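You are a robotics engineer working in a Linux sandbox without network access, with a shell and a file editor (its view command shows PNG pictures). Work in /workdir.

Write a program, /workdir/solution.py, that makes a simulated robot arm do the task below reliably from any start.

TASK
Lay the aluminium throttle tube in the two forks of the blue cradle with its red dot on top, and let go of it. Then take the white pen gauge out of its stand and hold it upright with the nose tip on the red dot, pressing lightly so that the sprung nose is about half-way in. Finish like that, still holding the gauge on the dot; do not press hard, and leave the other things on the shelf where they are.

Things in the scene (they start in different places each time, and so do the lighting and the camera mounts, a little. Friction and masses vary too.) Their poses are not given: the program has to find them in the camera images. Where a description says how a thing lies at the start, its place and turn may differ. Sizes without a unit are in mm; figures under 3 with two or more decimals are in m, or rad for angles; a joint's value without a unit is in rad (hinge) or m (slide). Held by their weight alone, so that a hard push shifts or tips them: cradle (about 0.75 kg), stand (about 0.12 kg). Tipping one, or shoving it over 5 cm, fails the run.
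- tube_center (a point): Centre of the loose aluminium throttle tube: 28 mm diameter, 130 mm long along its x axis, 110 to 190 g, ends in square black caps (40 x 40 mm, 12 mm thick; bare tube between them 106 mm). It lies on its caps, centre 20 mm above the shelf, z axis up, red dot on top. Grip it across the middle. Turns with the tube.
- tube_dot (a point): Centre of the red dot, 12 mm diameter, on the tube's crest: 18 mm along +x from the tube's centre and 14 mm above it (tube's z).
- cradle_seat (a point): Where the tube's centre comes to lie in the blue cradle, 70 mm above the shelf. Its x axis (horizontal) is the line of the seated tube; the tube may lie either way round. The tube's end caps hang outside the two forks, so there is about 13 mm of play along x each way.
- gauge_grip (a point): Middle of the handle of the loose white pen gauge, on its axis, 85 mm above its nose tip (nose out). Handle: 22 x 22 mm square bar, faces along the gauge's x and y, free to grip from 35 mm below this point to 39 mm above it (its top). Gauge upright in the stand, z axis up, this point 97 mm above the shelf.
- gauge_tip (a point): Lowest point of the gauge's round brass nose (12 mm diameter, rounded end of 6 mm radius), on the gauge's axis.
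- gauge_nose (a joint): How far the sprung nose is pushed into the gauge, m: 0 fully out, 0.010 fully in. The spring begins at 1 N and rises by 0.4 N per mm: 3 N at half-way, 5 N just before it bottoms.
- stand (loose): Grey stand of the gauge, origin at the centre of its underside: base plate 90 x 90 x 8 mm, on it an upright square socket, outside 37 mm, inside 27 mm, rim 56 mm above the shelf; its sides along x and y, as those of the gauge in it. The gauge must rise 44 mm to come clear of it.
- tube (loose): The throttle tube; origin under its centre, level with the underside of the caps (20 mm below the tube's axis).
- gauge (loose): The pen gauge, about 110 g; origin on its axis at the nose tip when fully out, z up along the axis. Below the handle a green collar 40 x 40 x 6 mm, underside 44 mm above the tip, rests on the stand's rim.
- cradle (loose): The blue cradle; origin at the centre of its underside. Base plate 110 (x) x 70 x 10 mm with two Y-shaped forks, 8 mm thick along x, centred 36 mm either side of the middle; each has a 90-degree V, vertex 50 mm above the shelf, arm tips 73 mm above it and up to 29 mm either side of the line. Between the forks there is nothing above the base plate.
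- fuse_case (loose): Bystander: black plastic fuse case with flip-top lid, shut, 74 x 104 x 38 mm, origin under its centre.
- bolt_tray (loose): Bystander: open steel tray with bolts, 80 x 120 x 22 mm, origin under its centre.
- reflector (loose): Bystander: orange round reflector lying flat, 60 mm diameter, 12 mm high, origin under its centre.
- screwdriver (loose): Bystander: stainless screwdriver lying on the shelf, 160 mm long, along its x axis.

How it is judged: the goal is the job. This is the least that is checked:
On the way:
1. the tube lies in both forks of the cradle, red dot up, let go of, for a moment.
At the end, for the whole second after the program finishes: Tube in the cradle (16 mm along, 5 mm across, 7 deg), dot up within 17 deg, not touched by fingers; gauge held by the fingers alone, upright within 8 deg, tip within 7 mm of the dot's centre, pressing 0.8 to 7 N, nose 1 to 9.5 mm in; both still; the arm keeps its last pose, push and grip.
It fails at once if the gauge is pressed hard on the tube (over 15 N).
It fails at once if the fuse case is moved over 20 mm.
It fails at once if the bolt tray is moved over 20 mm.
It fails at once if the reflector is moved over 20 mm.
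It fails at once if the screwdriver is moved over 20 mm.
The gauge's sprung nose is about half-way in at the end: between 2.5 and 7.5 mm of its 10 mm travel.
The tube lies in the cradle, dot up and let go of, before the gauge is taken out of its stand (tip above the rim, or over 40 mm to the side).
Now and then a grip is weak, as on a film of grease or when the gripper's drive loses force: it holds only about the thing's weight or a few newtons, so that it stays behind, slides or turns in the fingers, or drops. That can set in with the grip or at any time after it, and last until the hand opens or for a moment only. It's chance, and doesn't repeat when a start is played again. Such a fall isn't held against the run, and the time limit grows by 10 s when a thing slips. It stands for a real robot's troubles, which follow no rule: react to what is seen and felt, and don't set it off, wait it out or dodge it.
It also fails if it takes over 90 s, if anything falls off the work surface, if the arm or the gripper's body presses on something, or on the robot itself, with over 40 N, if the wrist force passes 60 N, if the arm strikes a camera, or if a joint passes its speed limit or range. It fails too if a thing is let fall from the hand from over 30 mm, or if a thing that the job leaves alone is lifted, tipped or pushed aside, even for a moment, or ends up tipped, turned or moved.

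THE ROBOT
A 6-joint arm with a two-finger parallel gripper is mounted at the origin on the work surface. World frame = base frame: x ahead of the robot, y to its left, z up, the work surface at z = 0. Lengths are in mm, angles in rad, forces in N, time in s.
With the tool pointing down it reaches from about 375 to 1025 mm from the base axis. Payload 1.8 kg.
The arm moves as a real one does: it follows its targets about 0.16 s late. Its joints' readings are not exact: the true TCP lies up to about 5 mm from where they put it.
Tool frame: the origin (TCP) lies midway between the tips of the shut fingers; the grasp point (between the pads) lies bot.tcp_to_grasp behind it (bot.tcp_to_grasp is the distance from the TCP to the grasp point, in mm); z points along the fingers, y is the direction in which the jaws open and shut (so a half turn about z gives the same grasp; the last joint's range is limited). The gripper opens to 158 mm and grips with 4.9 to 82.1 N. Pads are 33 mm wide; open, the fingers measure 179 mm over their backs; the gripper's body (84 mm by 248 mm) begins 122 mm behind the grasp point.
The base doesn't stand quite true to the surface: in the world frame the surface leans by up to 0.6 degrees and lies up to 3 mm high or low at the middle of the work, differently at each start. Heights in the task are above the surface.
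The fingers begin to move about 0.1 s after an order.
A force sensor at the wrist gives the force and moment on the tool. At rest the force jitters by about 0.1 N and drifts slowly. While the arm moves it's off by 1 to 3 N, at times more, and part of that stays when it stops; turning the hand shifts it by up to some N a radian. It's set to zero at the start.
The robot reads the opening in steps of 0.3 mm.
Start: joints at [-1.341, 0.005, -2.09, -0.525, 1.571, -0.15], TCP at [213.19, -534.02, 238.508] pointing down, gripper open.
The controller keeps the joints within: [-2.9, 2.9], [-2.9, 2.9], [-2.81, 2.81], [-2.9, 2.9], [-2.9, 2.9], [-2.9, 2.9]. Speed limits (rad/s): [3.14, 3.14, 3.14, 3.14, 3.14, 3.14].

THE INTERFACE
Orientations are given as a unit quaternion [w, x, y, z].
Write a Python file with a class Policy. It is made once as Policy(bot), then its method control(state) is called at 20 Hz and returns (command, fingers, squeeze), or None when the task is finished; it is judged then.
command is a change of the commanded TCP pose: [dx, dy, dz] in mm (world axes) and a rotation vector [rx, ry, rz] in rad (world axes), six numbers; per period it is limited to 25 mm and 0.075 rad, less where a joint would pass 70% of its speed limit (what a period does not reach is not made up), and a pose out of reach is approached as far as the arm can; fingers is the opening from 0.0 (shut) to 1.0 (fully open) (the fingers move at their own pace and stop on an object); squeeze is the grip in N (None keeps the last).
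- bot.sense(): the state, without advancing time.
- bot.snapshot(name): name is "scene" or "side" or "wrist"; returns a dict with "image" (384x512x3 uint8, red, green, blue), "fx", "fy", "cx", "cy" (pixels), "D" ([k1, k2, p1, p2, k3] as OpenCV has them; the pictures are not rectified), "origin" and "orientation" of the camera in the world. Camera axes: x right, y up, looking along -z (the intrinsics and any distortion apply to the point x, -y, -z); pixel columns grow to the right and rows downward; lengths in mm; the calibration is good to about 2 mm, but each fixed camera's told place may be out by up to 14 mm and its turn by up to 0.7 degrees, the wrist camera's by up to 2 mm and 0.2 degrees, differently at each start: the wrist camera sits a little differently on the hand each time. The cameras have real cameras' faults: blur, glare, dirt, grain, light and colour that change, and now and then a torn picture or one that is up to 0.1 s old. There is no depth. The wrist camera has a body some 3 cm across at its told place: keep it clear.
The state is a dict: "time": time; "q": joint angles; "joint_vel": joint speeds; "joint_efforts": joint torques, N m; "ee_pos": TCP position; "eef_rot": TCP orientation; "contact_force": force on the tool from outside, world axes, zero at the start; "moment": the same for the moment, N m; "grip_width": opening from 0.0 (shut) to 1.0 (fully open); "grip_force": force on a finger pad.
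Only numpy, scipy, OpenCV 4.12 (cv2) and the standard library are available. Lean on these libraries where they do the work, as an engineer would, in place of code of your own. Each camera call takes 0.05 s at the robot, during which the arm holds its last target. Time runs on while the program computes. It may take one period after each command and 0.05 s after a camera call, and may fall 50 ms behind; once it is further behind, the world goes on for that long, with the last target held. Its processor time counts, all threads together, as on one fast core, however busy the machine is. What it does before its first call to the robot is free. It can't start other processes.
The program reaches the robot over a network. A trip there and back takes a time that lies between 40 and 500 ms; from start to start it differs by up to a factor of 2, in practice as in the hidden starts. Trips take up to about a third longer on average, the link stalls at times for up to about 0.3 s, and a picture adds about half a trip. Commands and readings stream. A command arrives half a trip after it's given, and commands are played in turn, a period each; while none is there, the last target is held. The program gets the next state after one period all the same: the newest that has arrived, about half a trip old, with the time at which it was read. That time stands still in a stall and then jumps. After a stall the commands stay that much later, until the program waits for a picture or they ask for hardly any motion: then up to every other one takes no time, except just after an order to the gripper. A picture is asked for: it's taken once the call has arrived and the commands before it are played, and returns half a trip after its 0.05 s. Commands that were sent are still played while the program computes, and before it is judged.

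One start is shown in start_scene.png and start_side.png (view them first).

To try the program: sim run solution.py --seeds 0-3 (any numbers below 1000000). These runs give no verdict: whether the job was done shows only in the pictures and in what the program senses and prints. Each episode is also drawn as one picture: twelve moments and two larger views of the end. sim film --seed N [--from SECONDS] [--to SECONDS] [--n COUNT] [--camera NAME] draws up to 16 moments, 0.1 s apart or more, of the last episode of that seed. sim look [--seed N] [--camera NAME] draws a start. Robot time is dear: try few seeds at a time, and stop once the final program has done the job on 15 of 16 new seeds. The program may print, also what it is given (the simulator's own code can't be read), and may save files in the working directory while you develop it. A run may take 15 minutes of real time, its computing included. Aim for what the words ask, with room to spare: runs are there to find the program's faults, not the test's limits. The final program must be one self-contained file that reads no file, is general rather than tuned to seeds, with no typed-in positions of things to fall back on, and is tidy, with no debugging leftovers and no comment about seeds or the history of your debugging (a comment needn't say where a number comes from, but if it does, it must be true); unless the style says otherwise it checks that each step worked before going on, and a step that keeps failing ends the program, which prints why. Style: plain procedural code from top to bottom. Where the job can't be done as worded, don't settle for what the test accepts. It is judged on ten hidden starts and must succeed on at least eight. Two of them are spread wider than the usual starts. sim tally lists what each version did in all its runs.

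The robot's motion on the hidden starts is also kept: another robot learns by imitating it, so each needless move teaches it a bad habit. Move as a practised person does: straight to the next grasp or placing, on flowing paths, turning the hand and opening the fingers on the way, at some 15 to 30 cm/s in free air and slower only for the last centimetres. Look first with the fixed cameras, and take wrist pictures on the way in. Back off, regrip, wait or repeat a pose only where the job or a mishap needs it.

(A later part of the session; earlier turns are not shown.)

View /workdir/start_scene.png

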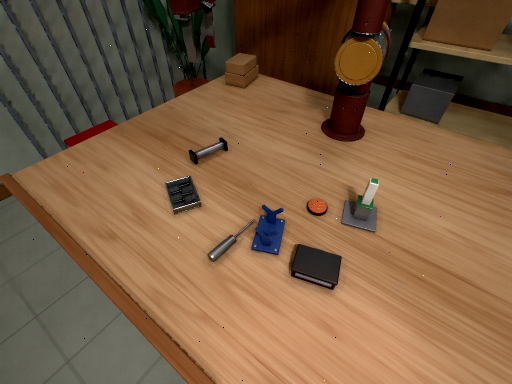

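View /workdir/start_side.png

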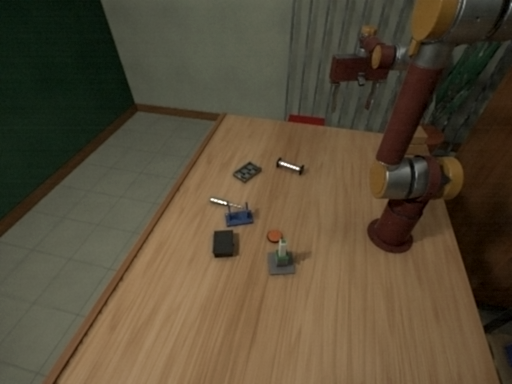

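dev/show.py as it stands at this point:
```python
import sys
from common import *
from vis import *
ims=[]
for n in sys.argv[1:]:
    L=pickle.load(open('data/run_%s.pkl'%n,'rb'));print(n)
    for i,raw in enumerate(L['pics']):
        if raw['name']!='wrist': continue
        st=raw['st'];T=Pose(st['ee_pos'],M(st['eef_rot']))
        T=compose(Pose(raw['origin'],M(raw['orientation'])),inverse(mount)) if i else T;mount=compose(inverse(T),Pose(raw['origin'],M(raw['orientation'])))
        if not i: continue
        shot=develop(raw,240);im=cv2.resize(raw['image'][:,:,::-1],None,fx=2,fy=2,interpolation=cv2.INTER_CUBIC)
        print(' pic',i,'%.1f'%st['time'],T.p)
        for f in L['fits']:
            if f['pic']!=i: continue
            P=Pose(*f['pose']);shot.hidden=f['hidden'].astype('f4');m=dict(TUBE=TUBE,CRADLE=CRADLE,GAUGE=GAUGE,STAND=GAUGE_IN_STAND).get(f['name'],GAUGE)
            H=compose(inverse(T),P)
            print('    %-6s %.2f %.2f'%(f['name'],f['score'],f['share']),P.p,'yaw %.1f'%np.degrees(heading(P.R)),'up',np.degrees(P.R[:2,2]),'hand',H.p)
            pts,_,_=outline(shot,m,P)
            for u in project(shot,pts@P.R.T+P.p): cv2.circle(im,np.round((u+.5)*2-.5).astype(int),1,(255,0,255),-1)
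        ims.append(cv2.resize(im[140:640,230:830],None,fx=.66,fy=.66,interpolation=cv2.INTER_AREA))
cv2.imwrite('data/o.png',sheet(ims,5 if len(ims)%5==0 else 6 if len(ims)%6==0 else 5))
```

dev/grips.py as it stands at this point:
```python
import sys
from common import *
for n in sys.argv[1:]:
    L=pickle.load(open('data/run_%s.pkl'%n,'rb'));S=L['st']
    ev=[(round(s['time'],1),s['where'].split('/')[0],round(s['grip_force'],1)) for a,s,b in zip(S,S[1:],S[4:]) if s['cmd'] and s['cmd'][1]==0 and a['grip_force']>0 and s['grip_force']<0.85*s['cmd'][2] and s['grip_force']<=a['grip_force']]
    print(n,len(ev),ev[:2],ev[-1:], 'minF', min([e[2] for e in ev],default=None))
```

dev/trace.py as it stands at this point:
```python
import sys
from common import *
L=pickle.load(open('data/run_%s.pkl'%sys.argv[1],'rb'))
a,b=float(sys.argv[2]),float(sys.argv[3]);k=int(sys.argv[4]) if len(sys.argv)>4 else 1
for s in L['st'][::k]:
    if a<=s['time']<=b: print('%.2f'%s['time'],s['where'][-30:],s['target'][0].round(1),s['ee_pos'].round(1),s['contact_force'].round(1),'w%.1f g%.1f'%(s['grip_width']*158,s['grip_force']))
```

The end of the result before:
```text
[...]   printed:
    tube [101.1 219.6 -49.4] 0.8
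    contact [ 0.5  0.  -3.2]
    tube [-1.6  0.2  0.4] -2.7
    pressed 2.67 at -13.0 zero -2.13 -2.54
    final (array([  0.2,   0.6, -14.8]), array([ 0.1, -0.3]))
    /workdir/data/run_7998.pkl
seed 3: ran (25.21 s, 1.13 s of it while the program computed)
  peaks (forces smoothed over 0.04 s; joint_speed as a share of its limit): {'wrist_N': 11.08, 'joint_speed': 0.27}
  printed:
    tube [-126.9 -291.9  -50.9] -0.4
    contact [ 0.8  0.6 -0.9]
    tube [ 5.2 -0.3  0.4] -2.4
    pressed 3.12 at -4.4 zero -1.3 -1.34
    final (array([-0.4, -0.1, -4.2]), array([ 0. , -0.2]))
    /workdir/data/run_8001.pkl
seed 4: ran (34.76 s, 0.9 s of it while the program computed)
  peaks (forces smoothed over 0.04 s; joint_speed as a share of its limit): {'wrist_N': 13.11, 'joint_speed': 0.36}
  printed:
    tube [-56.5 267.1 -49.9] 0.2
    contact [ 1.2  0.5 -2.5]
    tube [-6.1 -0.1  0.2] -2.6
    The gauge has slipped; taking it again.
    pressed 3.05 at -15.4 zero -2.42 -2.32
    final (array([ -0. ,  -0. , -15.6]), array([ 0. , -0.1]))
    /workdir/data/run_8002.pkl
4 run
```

```bash
cd /workdir; python3 dev/show.py 7997 7998 8001 8002; python3 dev/grips.py 6357 6358 7997 7998 8001 8002; python3 dev/trace.py 7997 24 33 3;  python3 dev/trace.py 8002 16 23 3
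```

View /workdir/data/o.png

```text
7997
 pic 3 5.0 [ 562.4  -299.46  113.98]
    TUBE   0.83 0.84 [ 555.78 -304.04   20.72] yaw 68.6 up [-0.02 -0.08] hand [ 6.46  4.79 93.26]
 pic 4 10.5 [599.1  -47.76 102.29]
    TUBE   0.69 1.00 [599.09 -47.01 109.68] yaw -162.6 up [3.24 1.26] hand [ 0.21 -0.72 -7.39]
    TUBE   0.69 0.80 [600.27 -46.7  111.27] yaw -162.4 up [0.3  0.11] hand [ 1.43 -0.67 -8.98]
    CRADLE 0.83 0.98 [607.84  48.91  68.72] yaw 25.8 up [0.16 0.03] hand [ 37.17 -89.65  33.6 ]
 pic 5 15.1 [606.16  49.51 160.15]
    CRADLE 0.34 1.00 [609.68  48.6   68.58] yaw 25.6 up [0.   0.04] hand [ 2.86  2.51 91.56]
 pic 6 15.8 [607.58  49.1  162.06]
    CRADLE 0.33 0.99 [609.93  48.76  68.57] yaw 25.8 up [0.01 0.02] hand [ 2.01  1.35 93.49]
 pic 7 17.2 [585.9   38.59 174.61]
    CRADLE 0.41 0.99 [609.32  48.81  68.41] yaw 25.7 up [-0.02  0.01] hand [ 25.45   0.97 106.22]
    TUBE   0.54 0.82 [610.85  49.2   68.94] yaw -154.3 up [ 0.41 -0.75] hand [ 26.99   1.28 105.69]
 pic 8 19.2 [519.68 197.38 173.16]
    STAND  0.88 0.89 [510.66 199.63  10.48] yaw 6.7 up [ 0.27 -0.09] hand [ -8.56  -2.4  162.71]
 pic 9 23.8 [560.71 104.53 196.88]
    GAUGE  0.67 0.77 [557.74 105.34 126.13] yaw 6.8 up [ 0.33 -0.73] hand [-2.84 -1.1  70.75]
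    CRADLE 0.47 1.00 [610.01  48.87  68.28] yaw 25.6 up [ 0. -0.] hand [ 42.42  61.18 128.54]
    TUBE   0.63 0.75 [611.9   49.6   68.48] yaw -154.3 up [-0.15  0.34] hand [ 44.38  60.68 128.35]
 pic 10 31.2 [597.73  40.96 137.99]
    GAUGE  0.56 0.83 [594.41  42.23  63.13] yaw 6.7 up [-0.26 -1.26] hand [-3.47 -2.61 74.81]
    GAUGE  0.56 0.81 [595.2   41.65  66.73] yaw 6.7 up [ 0.03 -0.09] hand [-2.74 -1.9  71.23]
7998
 pic 3 4.2 [ 447.27 -159.82  112.61]
    TUBE   0.79 0.87 [ 432.67 -181.95   20.61] yaw 164.0 up [0.02 0.01] hand [-6.7  25.66 92.01]
 pic 4 8.3 [529.71 -77.26 100.94]
    TUBE   0.51 0.97 [529.27 -78.18 107.36] yaw 161.7 up [ 1.3  -0.21] hand [-0.15  1.02 -6.42]
    TUBE   0.51 0.98 [529.65 -78.24 110.19] yaw 161.8 up [ 0.6  -0.07] hand [ 0.22  0.97 -9.25]
    CRADLE 0.68 0.77 [584.57 -20.65  68.44] yaw 156.6 up [-0.03 -0.  ] hand [ 34.6  -70.93  32.28]
 pic 5 12.3 [582.41 -18.93 159.21]
    CRADLE 0.43 0.99 [584.94 -20.76  68.23] yaw 156.9 up [0.02 0.03] hand [ 3.32  0.55 90.97]
    TUBE   0.51 0.80 [586.67 -21.7   68.6 ] yaw 156.7 up [0.22 0.48] hand [ 5.29  0.73 90.6 ]
 pic 6 14.8 [447.25 320.77 173.79]
    STAND  0.82 0.96 [433.97 311.34  11.22] yaw 55.8 up [ 0.1 -0.1] hand [ -4.93  15.79 162.55]
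 pic 7 19.7 [540.4   50.78 196.98]
    GAUGE  0.61 0.84 [538.57  50.95 128.58] yaw 55.7 up [-0.59  0.13] hand [-1.51  0.79 68.41]
    CRADLE 0.50 1.00 [584.06 -20.32  68.06] yaw 156.7 up [0.02 0.03] hand [ 76.3   33.97 128.87]
    TUBE   0.60 0.83 [586.27 -21.53  68.55] yaw 156.6 up [-0.92 -2.15] hand [ 78.81  33.73 128.38]
 pic 8 25.9 [571.27 -15.13 136.49]
    GAUGE  0.51 0.74 [568.09 -14.28  64.59] yaw 55.2 up [0.02 0.13] hand [-2.23  0.68 71.94]
    GAUGE  0.51 0.74 [569.29 -14.1   67.71] yaw 55.5 up [ 0.07 -0.25] hand [-1.38 -0.13 68.8 ]
8001
 pic 3 3.9 [ 427.25 -244.47  115.22]
    TUBE   0.79 0.89 [ 418.6  -239.25   19.07] yaw 4.9 up [-0.01 -0.01] hand [-8.88 -5.35 96.12]
 pic 4 8.2 [505.57 -38.21 101.97]
    TUBE   0.61 0.69 [501.16 -39.02 103.73] yaw -179.8 up [-9.63 -1.61] hand [-4.42  0.83 -1.76]
    CRADLE 0.88 0.99 [536.63  50.91  68.31] yaw 4.9 up [-0.17 -0.02] hand [ 30.82 -89.24  33.54]
 pic 5 12.5 [536.65  53.35 161.51]
    CRADLE 0.43 1.00 [536.31  50.92  67.63] yaw 4.8 up [-0.05  0.01] hand [-0.54  2.24 93.89]
    TUBE   0.65 0.77 [541.5   51.08  68.06] yaw -175.2 up [-0.07  0.78] hand [ 4.65  2.56 93.45]
 pic 6 14.8 [504.44 373.35 173.61]
    STAND  0.88 0.97 [496.33 373.01  11.77] yaw 77.1 up [-0.14 -0.11] hand [ -7.54   2.84 161.85]
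 pic 7 19.6 [517.19 119.97 198.73]
    GAUGE  0.65 0.81 [516.28 120.58 136.99] yaw 77.1 up [ 0.23 -0.59] hand [-0.99 -0.5  61.74]
    GAUGE  0.65 0.82 [516.36 119.77 137.1 ] yaw 77.1 up [ 0.21 -0.18] hand [-0.73  0.28 61.63]
    CRADLE 0.53 1.00 [536.62  50.67  67.32] yaw 4.7 up [-0.01  0.01] hand [ 34.42  63.03 131.5 ]
    TUBE   0.69 0.81 [541.77  50.93  67.83] yaw -175.2 up [ 0.17 -1.49] hand [ 39.39  61.63 130.98]
 pic 8 23.6 [523.8   48.32 139.22]
    GAUGE  0.57 0.80 [523.28  49.19  77.76] yaw 77.0 up [ 0.02 -0.58] hand [-0.89 -1.06 61.45]
    GAUGE  0.57 0.82 [523.15  48.43  77.58] yaw 77.1 up [ 0.05 -0.2 ] hand [-0.85 -0.29 61.64]
8002
 pic 3 4.7 [ 485.35 -362.04  113.91]
    TUBE   0.79 0.86 [ 493.87 -351.57   20.05] yaw 9.7 up [0.03 0.01] hand [  8.48 -10.46  93.86]
 pic 4 9.1 [ 482.1  -168.17  101.78]
    TUBE   0.67 0.74 [ 479.66 -168.29  107.5 ] yaw 163.1 up [-8.52  2.25] hand [-2.32  0.84 -5.71]
    CRADLE 0.88 0.99 [528.69 -75.94  68.9 ] yaw 156.1 up [ 0.12 -0.04] hand [  16.78 -101.93   32.95]
 pic 5 13.5 [528.72 -75.73 162.16]
    CRADLE 0.42 1.00 [528.02 -76.82  68.31] yaw 156.4 up [-0.03  0.05] hand [-0.17  1.34 93.85]
    TUBE   0.55 0.80 [532.06 -78.5   68.51] yaw 156.3 up [-0.2  -0.46] hand [ 4.21  1.24 93.65]
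 pic 6 15.9 [534.93 205.98 173.72]
    STAND  0.89 0.97 [539.72 204.54  10.8 ] yaw 77.2 up [0.42 0.1 ] hand [  4.95  -0.13 162.92]
 pic 7 21.2 [538.68 202.27 172.01]
    STAND  0.88 0.98 [539.04 203.54  10.09] yaw 76.7 up [-0.07 -0.19] hand [  0.38  -1.55 161.91]
 pic 8 26.0 [521.7   -1.85 197.8 ]
    GAUGE  0.63 0.86 [517.75  -2.56 125.25] yaw 76.5 up [-0.21  0.63] hand [-3.85  1.63 72.54]
    CRADLE 0.50 0.91 [529.37 -77.58  68.27] yaw 156.0 up [0.01 0.03] hand [ 24.67  71.96 129.55]
    TUBE   0.54 0.61 [535.56 -79.95  68.06] yaw 156.2 up [-0.73 -1.69] hand [ 31.23  72.84 129.77]
 pic 9 33.1 [521.8  -73.68 139.35]
    GAUGE  0.58 0.86 [516.73 -73.75  65.  ] yaw 76.5 up [-0.05  0.14] hand [-4.73  2.   74.35]
    GAUGE  0.58 0.86 [517.2  -73.34  66.45] yaw 76.4 up [ 0.04 -0.09] hand [-4.37  1.48 72.9 ]
6357 10 [(17.8, 'press_dot', 11.9), (17.8, 'press_dot', 11.9)] [(18.3, 'press_dot', 6.9)] minF 6.9
6358 1 [(6.9, 'seat_tube', 12.3)] [(6.9, 'seat_tube', 12.3)] minF 12.3
7997 0 [] [] minF None
7998 0 [] [] minF None
8001 0 [] [] minF None
8002 17 [(18.1, 'move', 16.9), (18.1, 'move', 5.8)] [(19.2, 'move', 0.0)] minF 0.0
24.04 press [562.2 102.3 196.9] [561.7 103.3 197. ] [ 0.5  2.  -1.4] w22.0 g30.0
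24.24 press [567.8  92.5 195.5] [561.7 103.3 197. ] [ 0.4  1.9 -1.4] w22.0 g30.0
24.38 press [581.8  68.4 191.4] [561.7 103.3 197. ] [ 0.5  2.  -1.3] w22.0 g30.0
24.49 press [593.9  47.6 184.3] [561.8 103.3 197. ] [ 0.5  2.1 -1.4] w22.0 g30.0
24.68 press [597.4  41.6 175. ] [563.7  99.2 196.2] [-0.2  3.2 -1.2] w22.0 g30.0
24.78 press [597.5  41.4 167.2] [568.   89.6 193.9] [-0.2  3.5 -1.7] w22.0 g30.0
24.97 press [597.5  41.4 163.3] [585.7  60.7 188.8] [ 1.3  0.5 -1.6] w22.0 g30.0
25.14 press [597.5  41.4 161.2] [595.1  44.  179.5] [ 1.   0.8 -1.1] w22.0 g30.0
25.27 press [597.5  41.4 159.2] [599.5  41.5 174.7] [ 1.2  1.7 -1.1] w22.0 g30.0
25.44 press [597.5  41.4 157.3] [598.8  41.5 167.1] [ 0.1  1.8 -1.7] w22.0 g30.0
25.59 press [597.5  41.4 155.3] [598.2  41.5 163.3] [ 0.5  2.1 -1.3] w22.0 g30.0
25.67 press [597.5  41.4 153.4] [598.2  41.4 162.3] [ 0.7  1.7 -1.2] w22.0 g30.0
25.78 press [597.5  41.4 151.4] [597.9  41.5 160.5] [ 0.4  2.  -1.3] w22.0 g30.0
26.02 press [597.5  41.4 149.6] [597.7  41.4 157.1] [ 0.5  1.6 -1.2] w22.0 g30.0
26.19 press [597.5  41.4 148.5] [597.6  41.5 154.8] [ 0.3  1.9 -1.5] w22.0 g30.0
26.29 press [597.5  41.4 148.3] [597.5  41.5 153.4] [ 0.6  1.7 -1.4] w22.0 g30.0
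26.48 press [597.5  41.4 148.3] [597.6  41.5 151.3] [ 0.4  1.9 -1.4] w22.0 g30.0
26.62 press [597.5  41.4 148.3] [597.5  41.5 149.6] [ 0.5  1.8 -1.4] w22.0 g30.0
26.73 press [597.5  41.4 148.3] [597.5  41.5 148.7] [ 0.3  1.7 -1.1] w22.0 g30.0
26.93 press [597.5  41.4 148.3] [597.5  41.5 148.3] [ 0.4  1.7 -0.9] w22.0 g30.0
27.07 press [597.5  41.4 148.3] [597.6  41.5 148.3] [ 0.5  1.8 -1.2] w22.0 g30.0
27.18 press [597.5  41.4 147.1] [597.5  41.5 148.3] [ 0.4  1.6 -1.1] w22.0 g30.0
27.39 press [597.5  41.4 145.3] [597.5  41.5 148.3] [ 0.4  1.7 -1.3] w22.0 g30.0
27.54 press [597.5  41.4 144.3] [597.5  41.5 148.3] [ 0.5  1.7 -1.2] w22.0 g30.0
27.69 press [597.5  41.4 144.3] [597.6  41.5 148.2] [ 0.3  1.6 -0.9] w22.0 g30.0
27.82 press [597.5  41.4 144.3] [597.6  41.3 146.8] [ 0.2  1.9 -1. ] w22.0 g30.0
27.92 press [597.5  41.4 144.3] [597.5  41.  145.6] [ 0.3  1.8 -1.4] w22.0 g30.0
28.03 press [597.5  41.4 144.3] [597.4  41.  144.5] [ 0.6  1.9 -1.3] w22.0 g30.0
28.28 press [597.5  41.4 144.3] [597.6  41.  144.3] [ 0.7  1.8 -1.3] w22.0 g30.0
28.44 press [597.5  41.4 144.3] [597.6  41.  144.4] [ 0.8  1.6 -1.2] w22.0 g30.0
28.58 press [597.5  41.4 142.5] [597.6  41.  144.3] [ 0.8  1.6 -1.3] w22.0 g30.0
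28.73 press [597.5  41.4 140.7] [597.6  41.  144.3] [ 0.6  1.7 -1.5] w22.0 g30.0
28.84 press [597.5  41.4 140.3] [597.6  41.  144.4] [ 0.7  1.7 -1.3] w22.0 g30.0
29.03 press [597.5  41.4 140.3] [598.   41.1 144.2] [ 1.1  1.9 -0.8] w22.0 g30.0
29.18 press [597.5  41.4 140.3] [597.7  41.  142.5] [ 0.2  2.  -0.1] w22.0 g30.0
29.28 press [597.5  41.4 139.7] [598.   40.9 141.5] [0.3 1.9 0.4] w22.0 g30.0
29.48 press [597.5  41.4 137.9] [598.   40.9 140.8] [0.4 1.7 0.8] w22.0 g30.0
29.62 press [597.5  41.4 137.8] [597.9  40.9 140.7] [0.6 1.7 0.8] w22.0 g30.0
29.78 press [597.5  41.4 137.8] [597.9  40.9 140.6] [0.8 1.7 1. ] w22.0 g30.0
29.88 press [597.5  41.4 138.6] [597.9  40.9 140.2] [0.7 1.7 1.2] w22.0 g30.0
30.09 press [597.5  41.4 138.6] [597.8  40.9 138.3] [0.8 1.6 1.8] w22.0 g30.0
30.24 press [597.5  41.4 138.6] [597.8  40.9 138.1] [0.9 1.8 1.8] w22.0 g30.0
30.39 press [597.5  41.4 138.6] [597.8  40.9 138.1] [0.8 1.7 1.9] w22.0 g30.0
30.44 glance/hold [597.5  41.4 138.6] [597.8  40.9 138.1] [1.  1.7 1.9] w22.0 g30.0
16.12 take_gauge/move [536.4 206.2 169.7] [535.6 206.2 173.4] [ 0.4  0.  -1.3] w48.0 g0.0
16.27 take_gauge/move [538.3 205.2 155.2] [535.7 206.2 173.5] [ 0.2 -0.1 -1.2] w48.0 g0.0
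16.44 take_gauge/move [539.6 204.6 131.6] [535.5 206.6 173.5] [ 0.2  0.  -1.1] w48.0 g0.0
16.59 take_gauge/move [539.7 204.5 107. ] [535.5 206.7 172.7] [ 0.8 -0.5 -0.8] w48.0 g0.0
16.73 take_gauge/move [539.7 204.5  87.5] [537.7 207.2 168.1] [ 0.6  0.3 -1.2] w48.0 g0.0
16.86 take_gauge/move [539.7 204.5  76.5] [538.9 207.4 157. ] [ 0.  -0.  -1.1] w48.0 g0.0
17.02 take_gauge/move [539.7 204.5  72.8] [539.9 207.6 135.5] [ 1.9  0.  -0.8] w48.0 g0.0
17.14 take_gauge/move [539.7 204.5  72.3] [539.4 207.3 114.6] [ 0.8 -0.1 -1.6] w48.0 g0.0
17.25 take_gauge/grip/hold [539.7 204.5  72.3] [539.1 207.4  98.3] [ 0.8 -0.3 -1.7] w48.0 g0.0
17.49 take_gauge/grip/hold [539.7 204.5  72.3] [539.  207.1  76.7] [ 1.   0.5 -1.8] w48.0 g0.0
17.63 take_gauge/grip/hold [539.7 204.5  72.3] [539.7 205.9  73.5] [ 0.6 -0.  -1.4] w48.0 g0.0
17.78 take_gauge/grip/hold [539.7 204.5  72.3] [540.1 205.   73. ] [ 0.9  0.1 -1.3] w43.2 g0.0
17.93 move [539.7 204.5  72.5] [540.2 204.8  72.9] [ 0.6  0.6 -0.6] w22.0 g30.0
18.07 move [539.7 204.5  75.4] [540.2 204.7  72.9] [0.5 0.6 0.1] w22.0 g16.9
18.18 move [539.7 204.5  85. ] [540.  204.5  72.6] [ 0.8  0.2 -0.7] w22.0 g5.0
18.29 move [539.7 204.5 103.2] [539.9 204.5  72.4] [ 0.9  0.4 -0.9] w22.0 g4.9
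18.43 move [539.7 204.5 127.4] [539.9 204.5  72.4] [ 0.9  0.3 -0.8] w22.0 g4.9
18.66 move [539.7 204.5 152.9] [539.9 204.4  72.4] [ 1.3  0.5 -1.5] w22.0 g4.9
18.82 move [539.5 202.2 176.9] [536.1 203.7  76.9] [ 0.6  0.5 -3. ] w22.0 g4.9
18.98 move [538.  186.  192.6] [537.3 203.5  95. ] [ 1.  -0.4 -1.7] w22.0 g4.9
19.13 move [534.8 151.6 197.1] [537.7 203.9 119.1] [ 0.7  0.3 -2.4] w22.0 g4.9
19.28 move [531.1 112.9 197.3] [538.2 203.9 144.6] [ 0.7 -0.2 -1.5] w6.8 g0.0
19.42 move [529.6  96.2 197.3] [538.2 203.  166.7] [ 0.2  0.5 -1.4] w0.6 g0.0
19.56 take_gauge/move [529.8  98.9 196.7] [537.7 193.6 185.5] [ 0.7  1.6 -0.3] w0.6 g0.0
19.74 take_gauge/move [531.4 116.  192.7] [539.  158.7 199.8] [ 0.5  0.4 -0.4] w0.6 g0.0
19.88 take_gauge/move [534.7 150.5 184.8] [534.3 122.6 199.5] [ 1.  -1.7 -1.3] w0.6 g0.0
20.02 take_gauge/move [537.9 184.9 176.8] [532.3 101.5 199.8] [ 0.9 -2.1 -1.3] w0.6 g0.0
20.19 take_gauge/move [539.5 201.9 172.9] [530.4  98.2 198.2] [ 0.2  0.6 -1.7] w37.5 g0.0
20.34 take_gauge/move [539.7 204.5 172.3] [528.7 110.1 193.1] [-0.7 -1.4 -0.5] w47.4 g0.0
20.46 take_gauge/observe/glance/hold [539.7 204.5 172.3] [529.6 133.  185.8] [ 0.1 -0.7 -0.5] w48.0 g0.0
21.37 take_gauge/move [539.7 204.4 170.6] [539.7 204.2 172.3] [ 0.3  0.2 -1.1] w48.0 g0.0
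21.52 take_gauge/move [539.4 204.  159.9] [539.7 204.5 172.3] [ 0.4  0.2 -1.1] w48.0 g0.0
21.69 take_gauge/move [539.1 203.6 138.2] [539.7 204.5 172.3] [ 0.3  0.3 -1. ] w48.0 g0.0
21.82 take_gauge/move [539.  203.5 113.1] [539.9 204.6 172.2] [ 0.3  0.2 -1. ] w48.0 g0.0
21.93 take_gauge/move [539.  203.5  91.6] [541.5 205.  171.7] [ 0.1 -0.  -0.5] w48.0 g0.0
22.13 take_gauge/move [539.  203.5  78.1] [542.  205.1 155.4] [ 0.1  0.2 -1.1] w48.0 g0.0
22.28 take_gauge/move [539.  203.5  72.6] [541.1 204.9 131.8] [ 1.2  0.2 -1.6] w48.0 g0.0
22.42 take_gauge/move [539.  203.5  71.6] [540.6 204.8 109.8] [ 1.   0.3 -1.9] w48.0 g0.0
22.54 take_gauge/grip/hold [539.  203.5  71.6] [540.3 204.6  92.3] [ 0.9  0.5 -2.2] w48.0 g0.0
22.71 take_gauge/grip/hold [539.  203.5  71.6] [539.7 204.5  77.9] [ 0.7 -0.3 -1.6] w48.0 g0.0
22.86 take_gauge/grip/hold [539.  203.5  71.6] [539.6 204.5  73.3] [ 0.5 -0.2 -1.6] w48.0 g0.0
```

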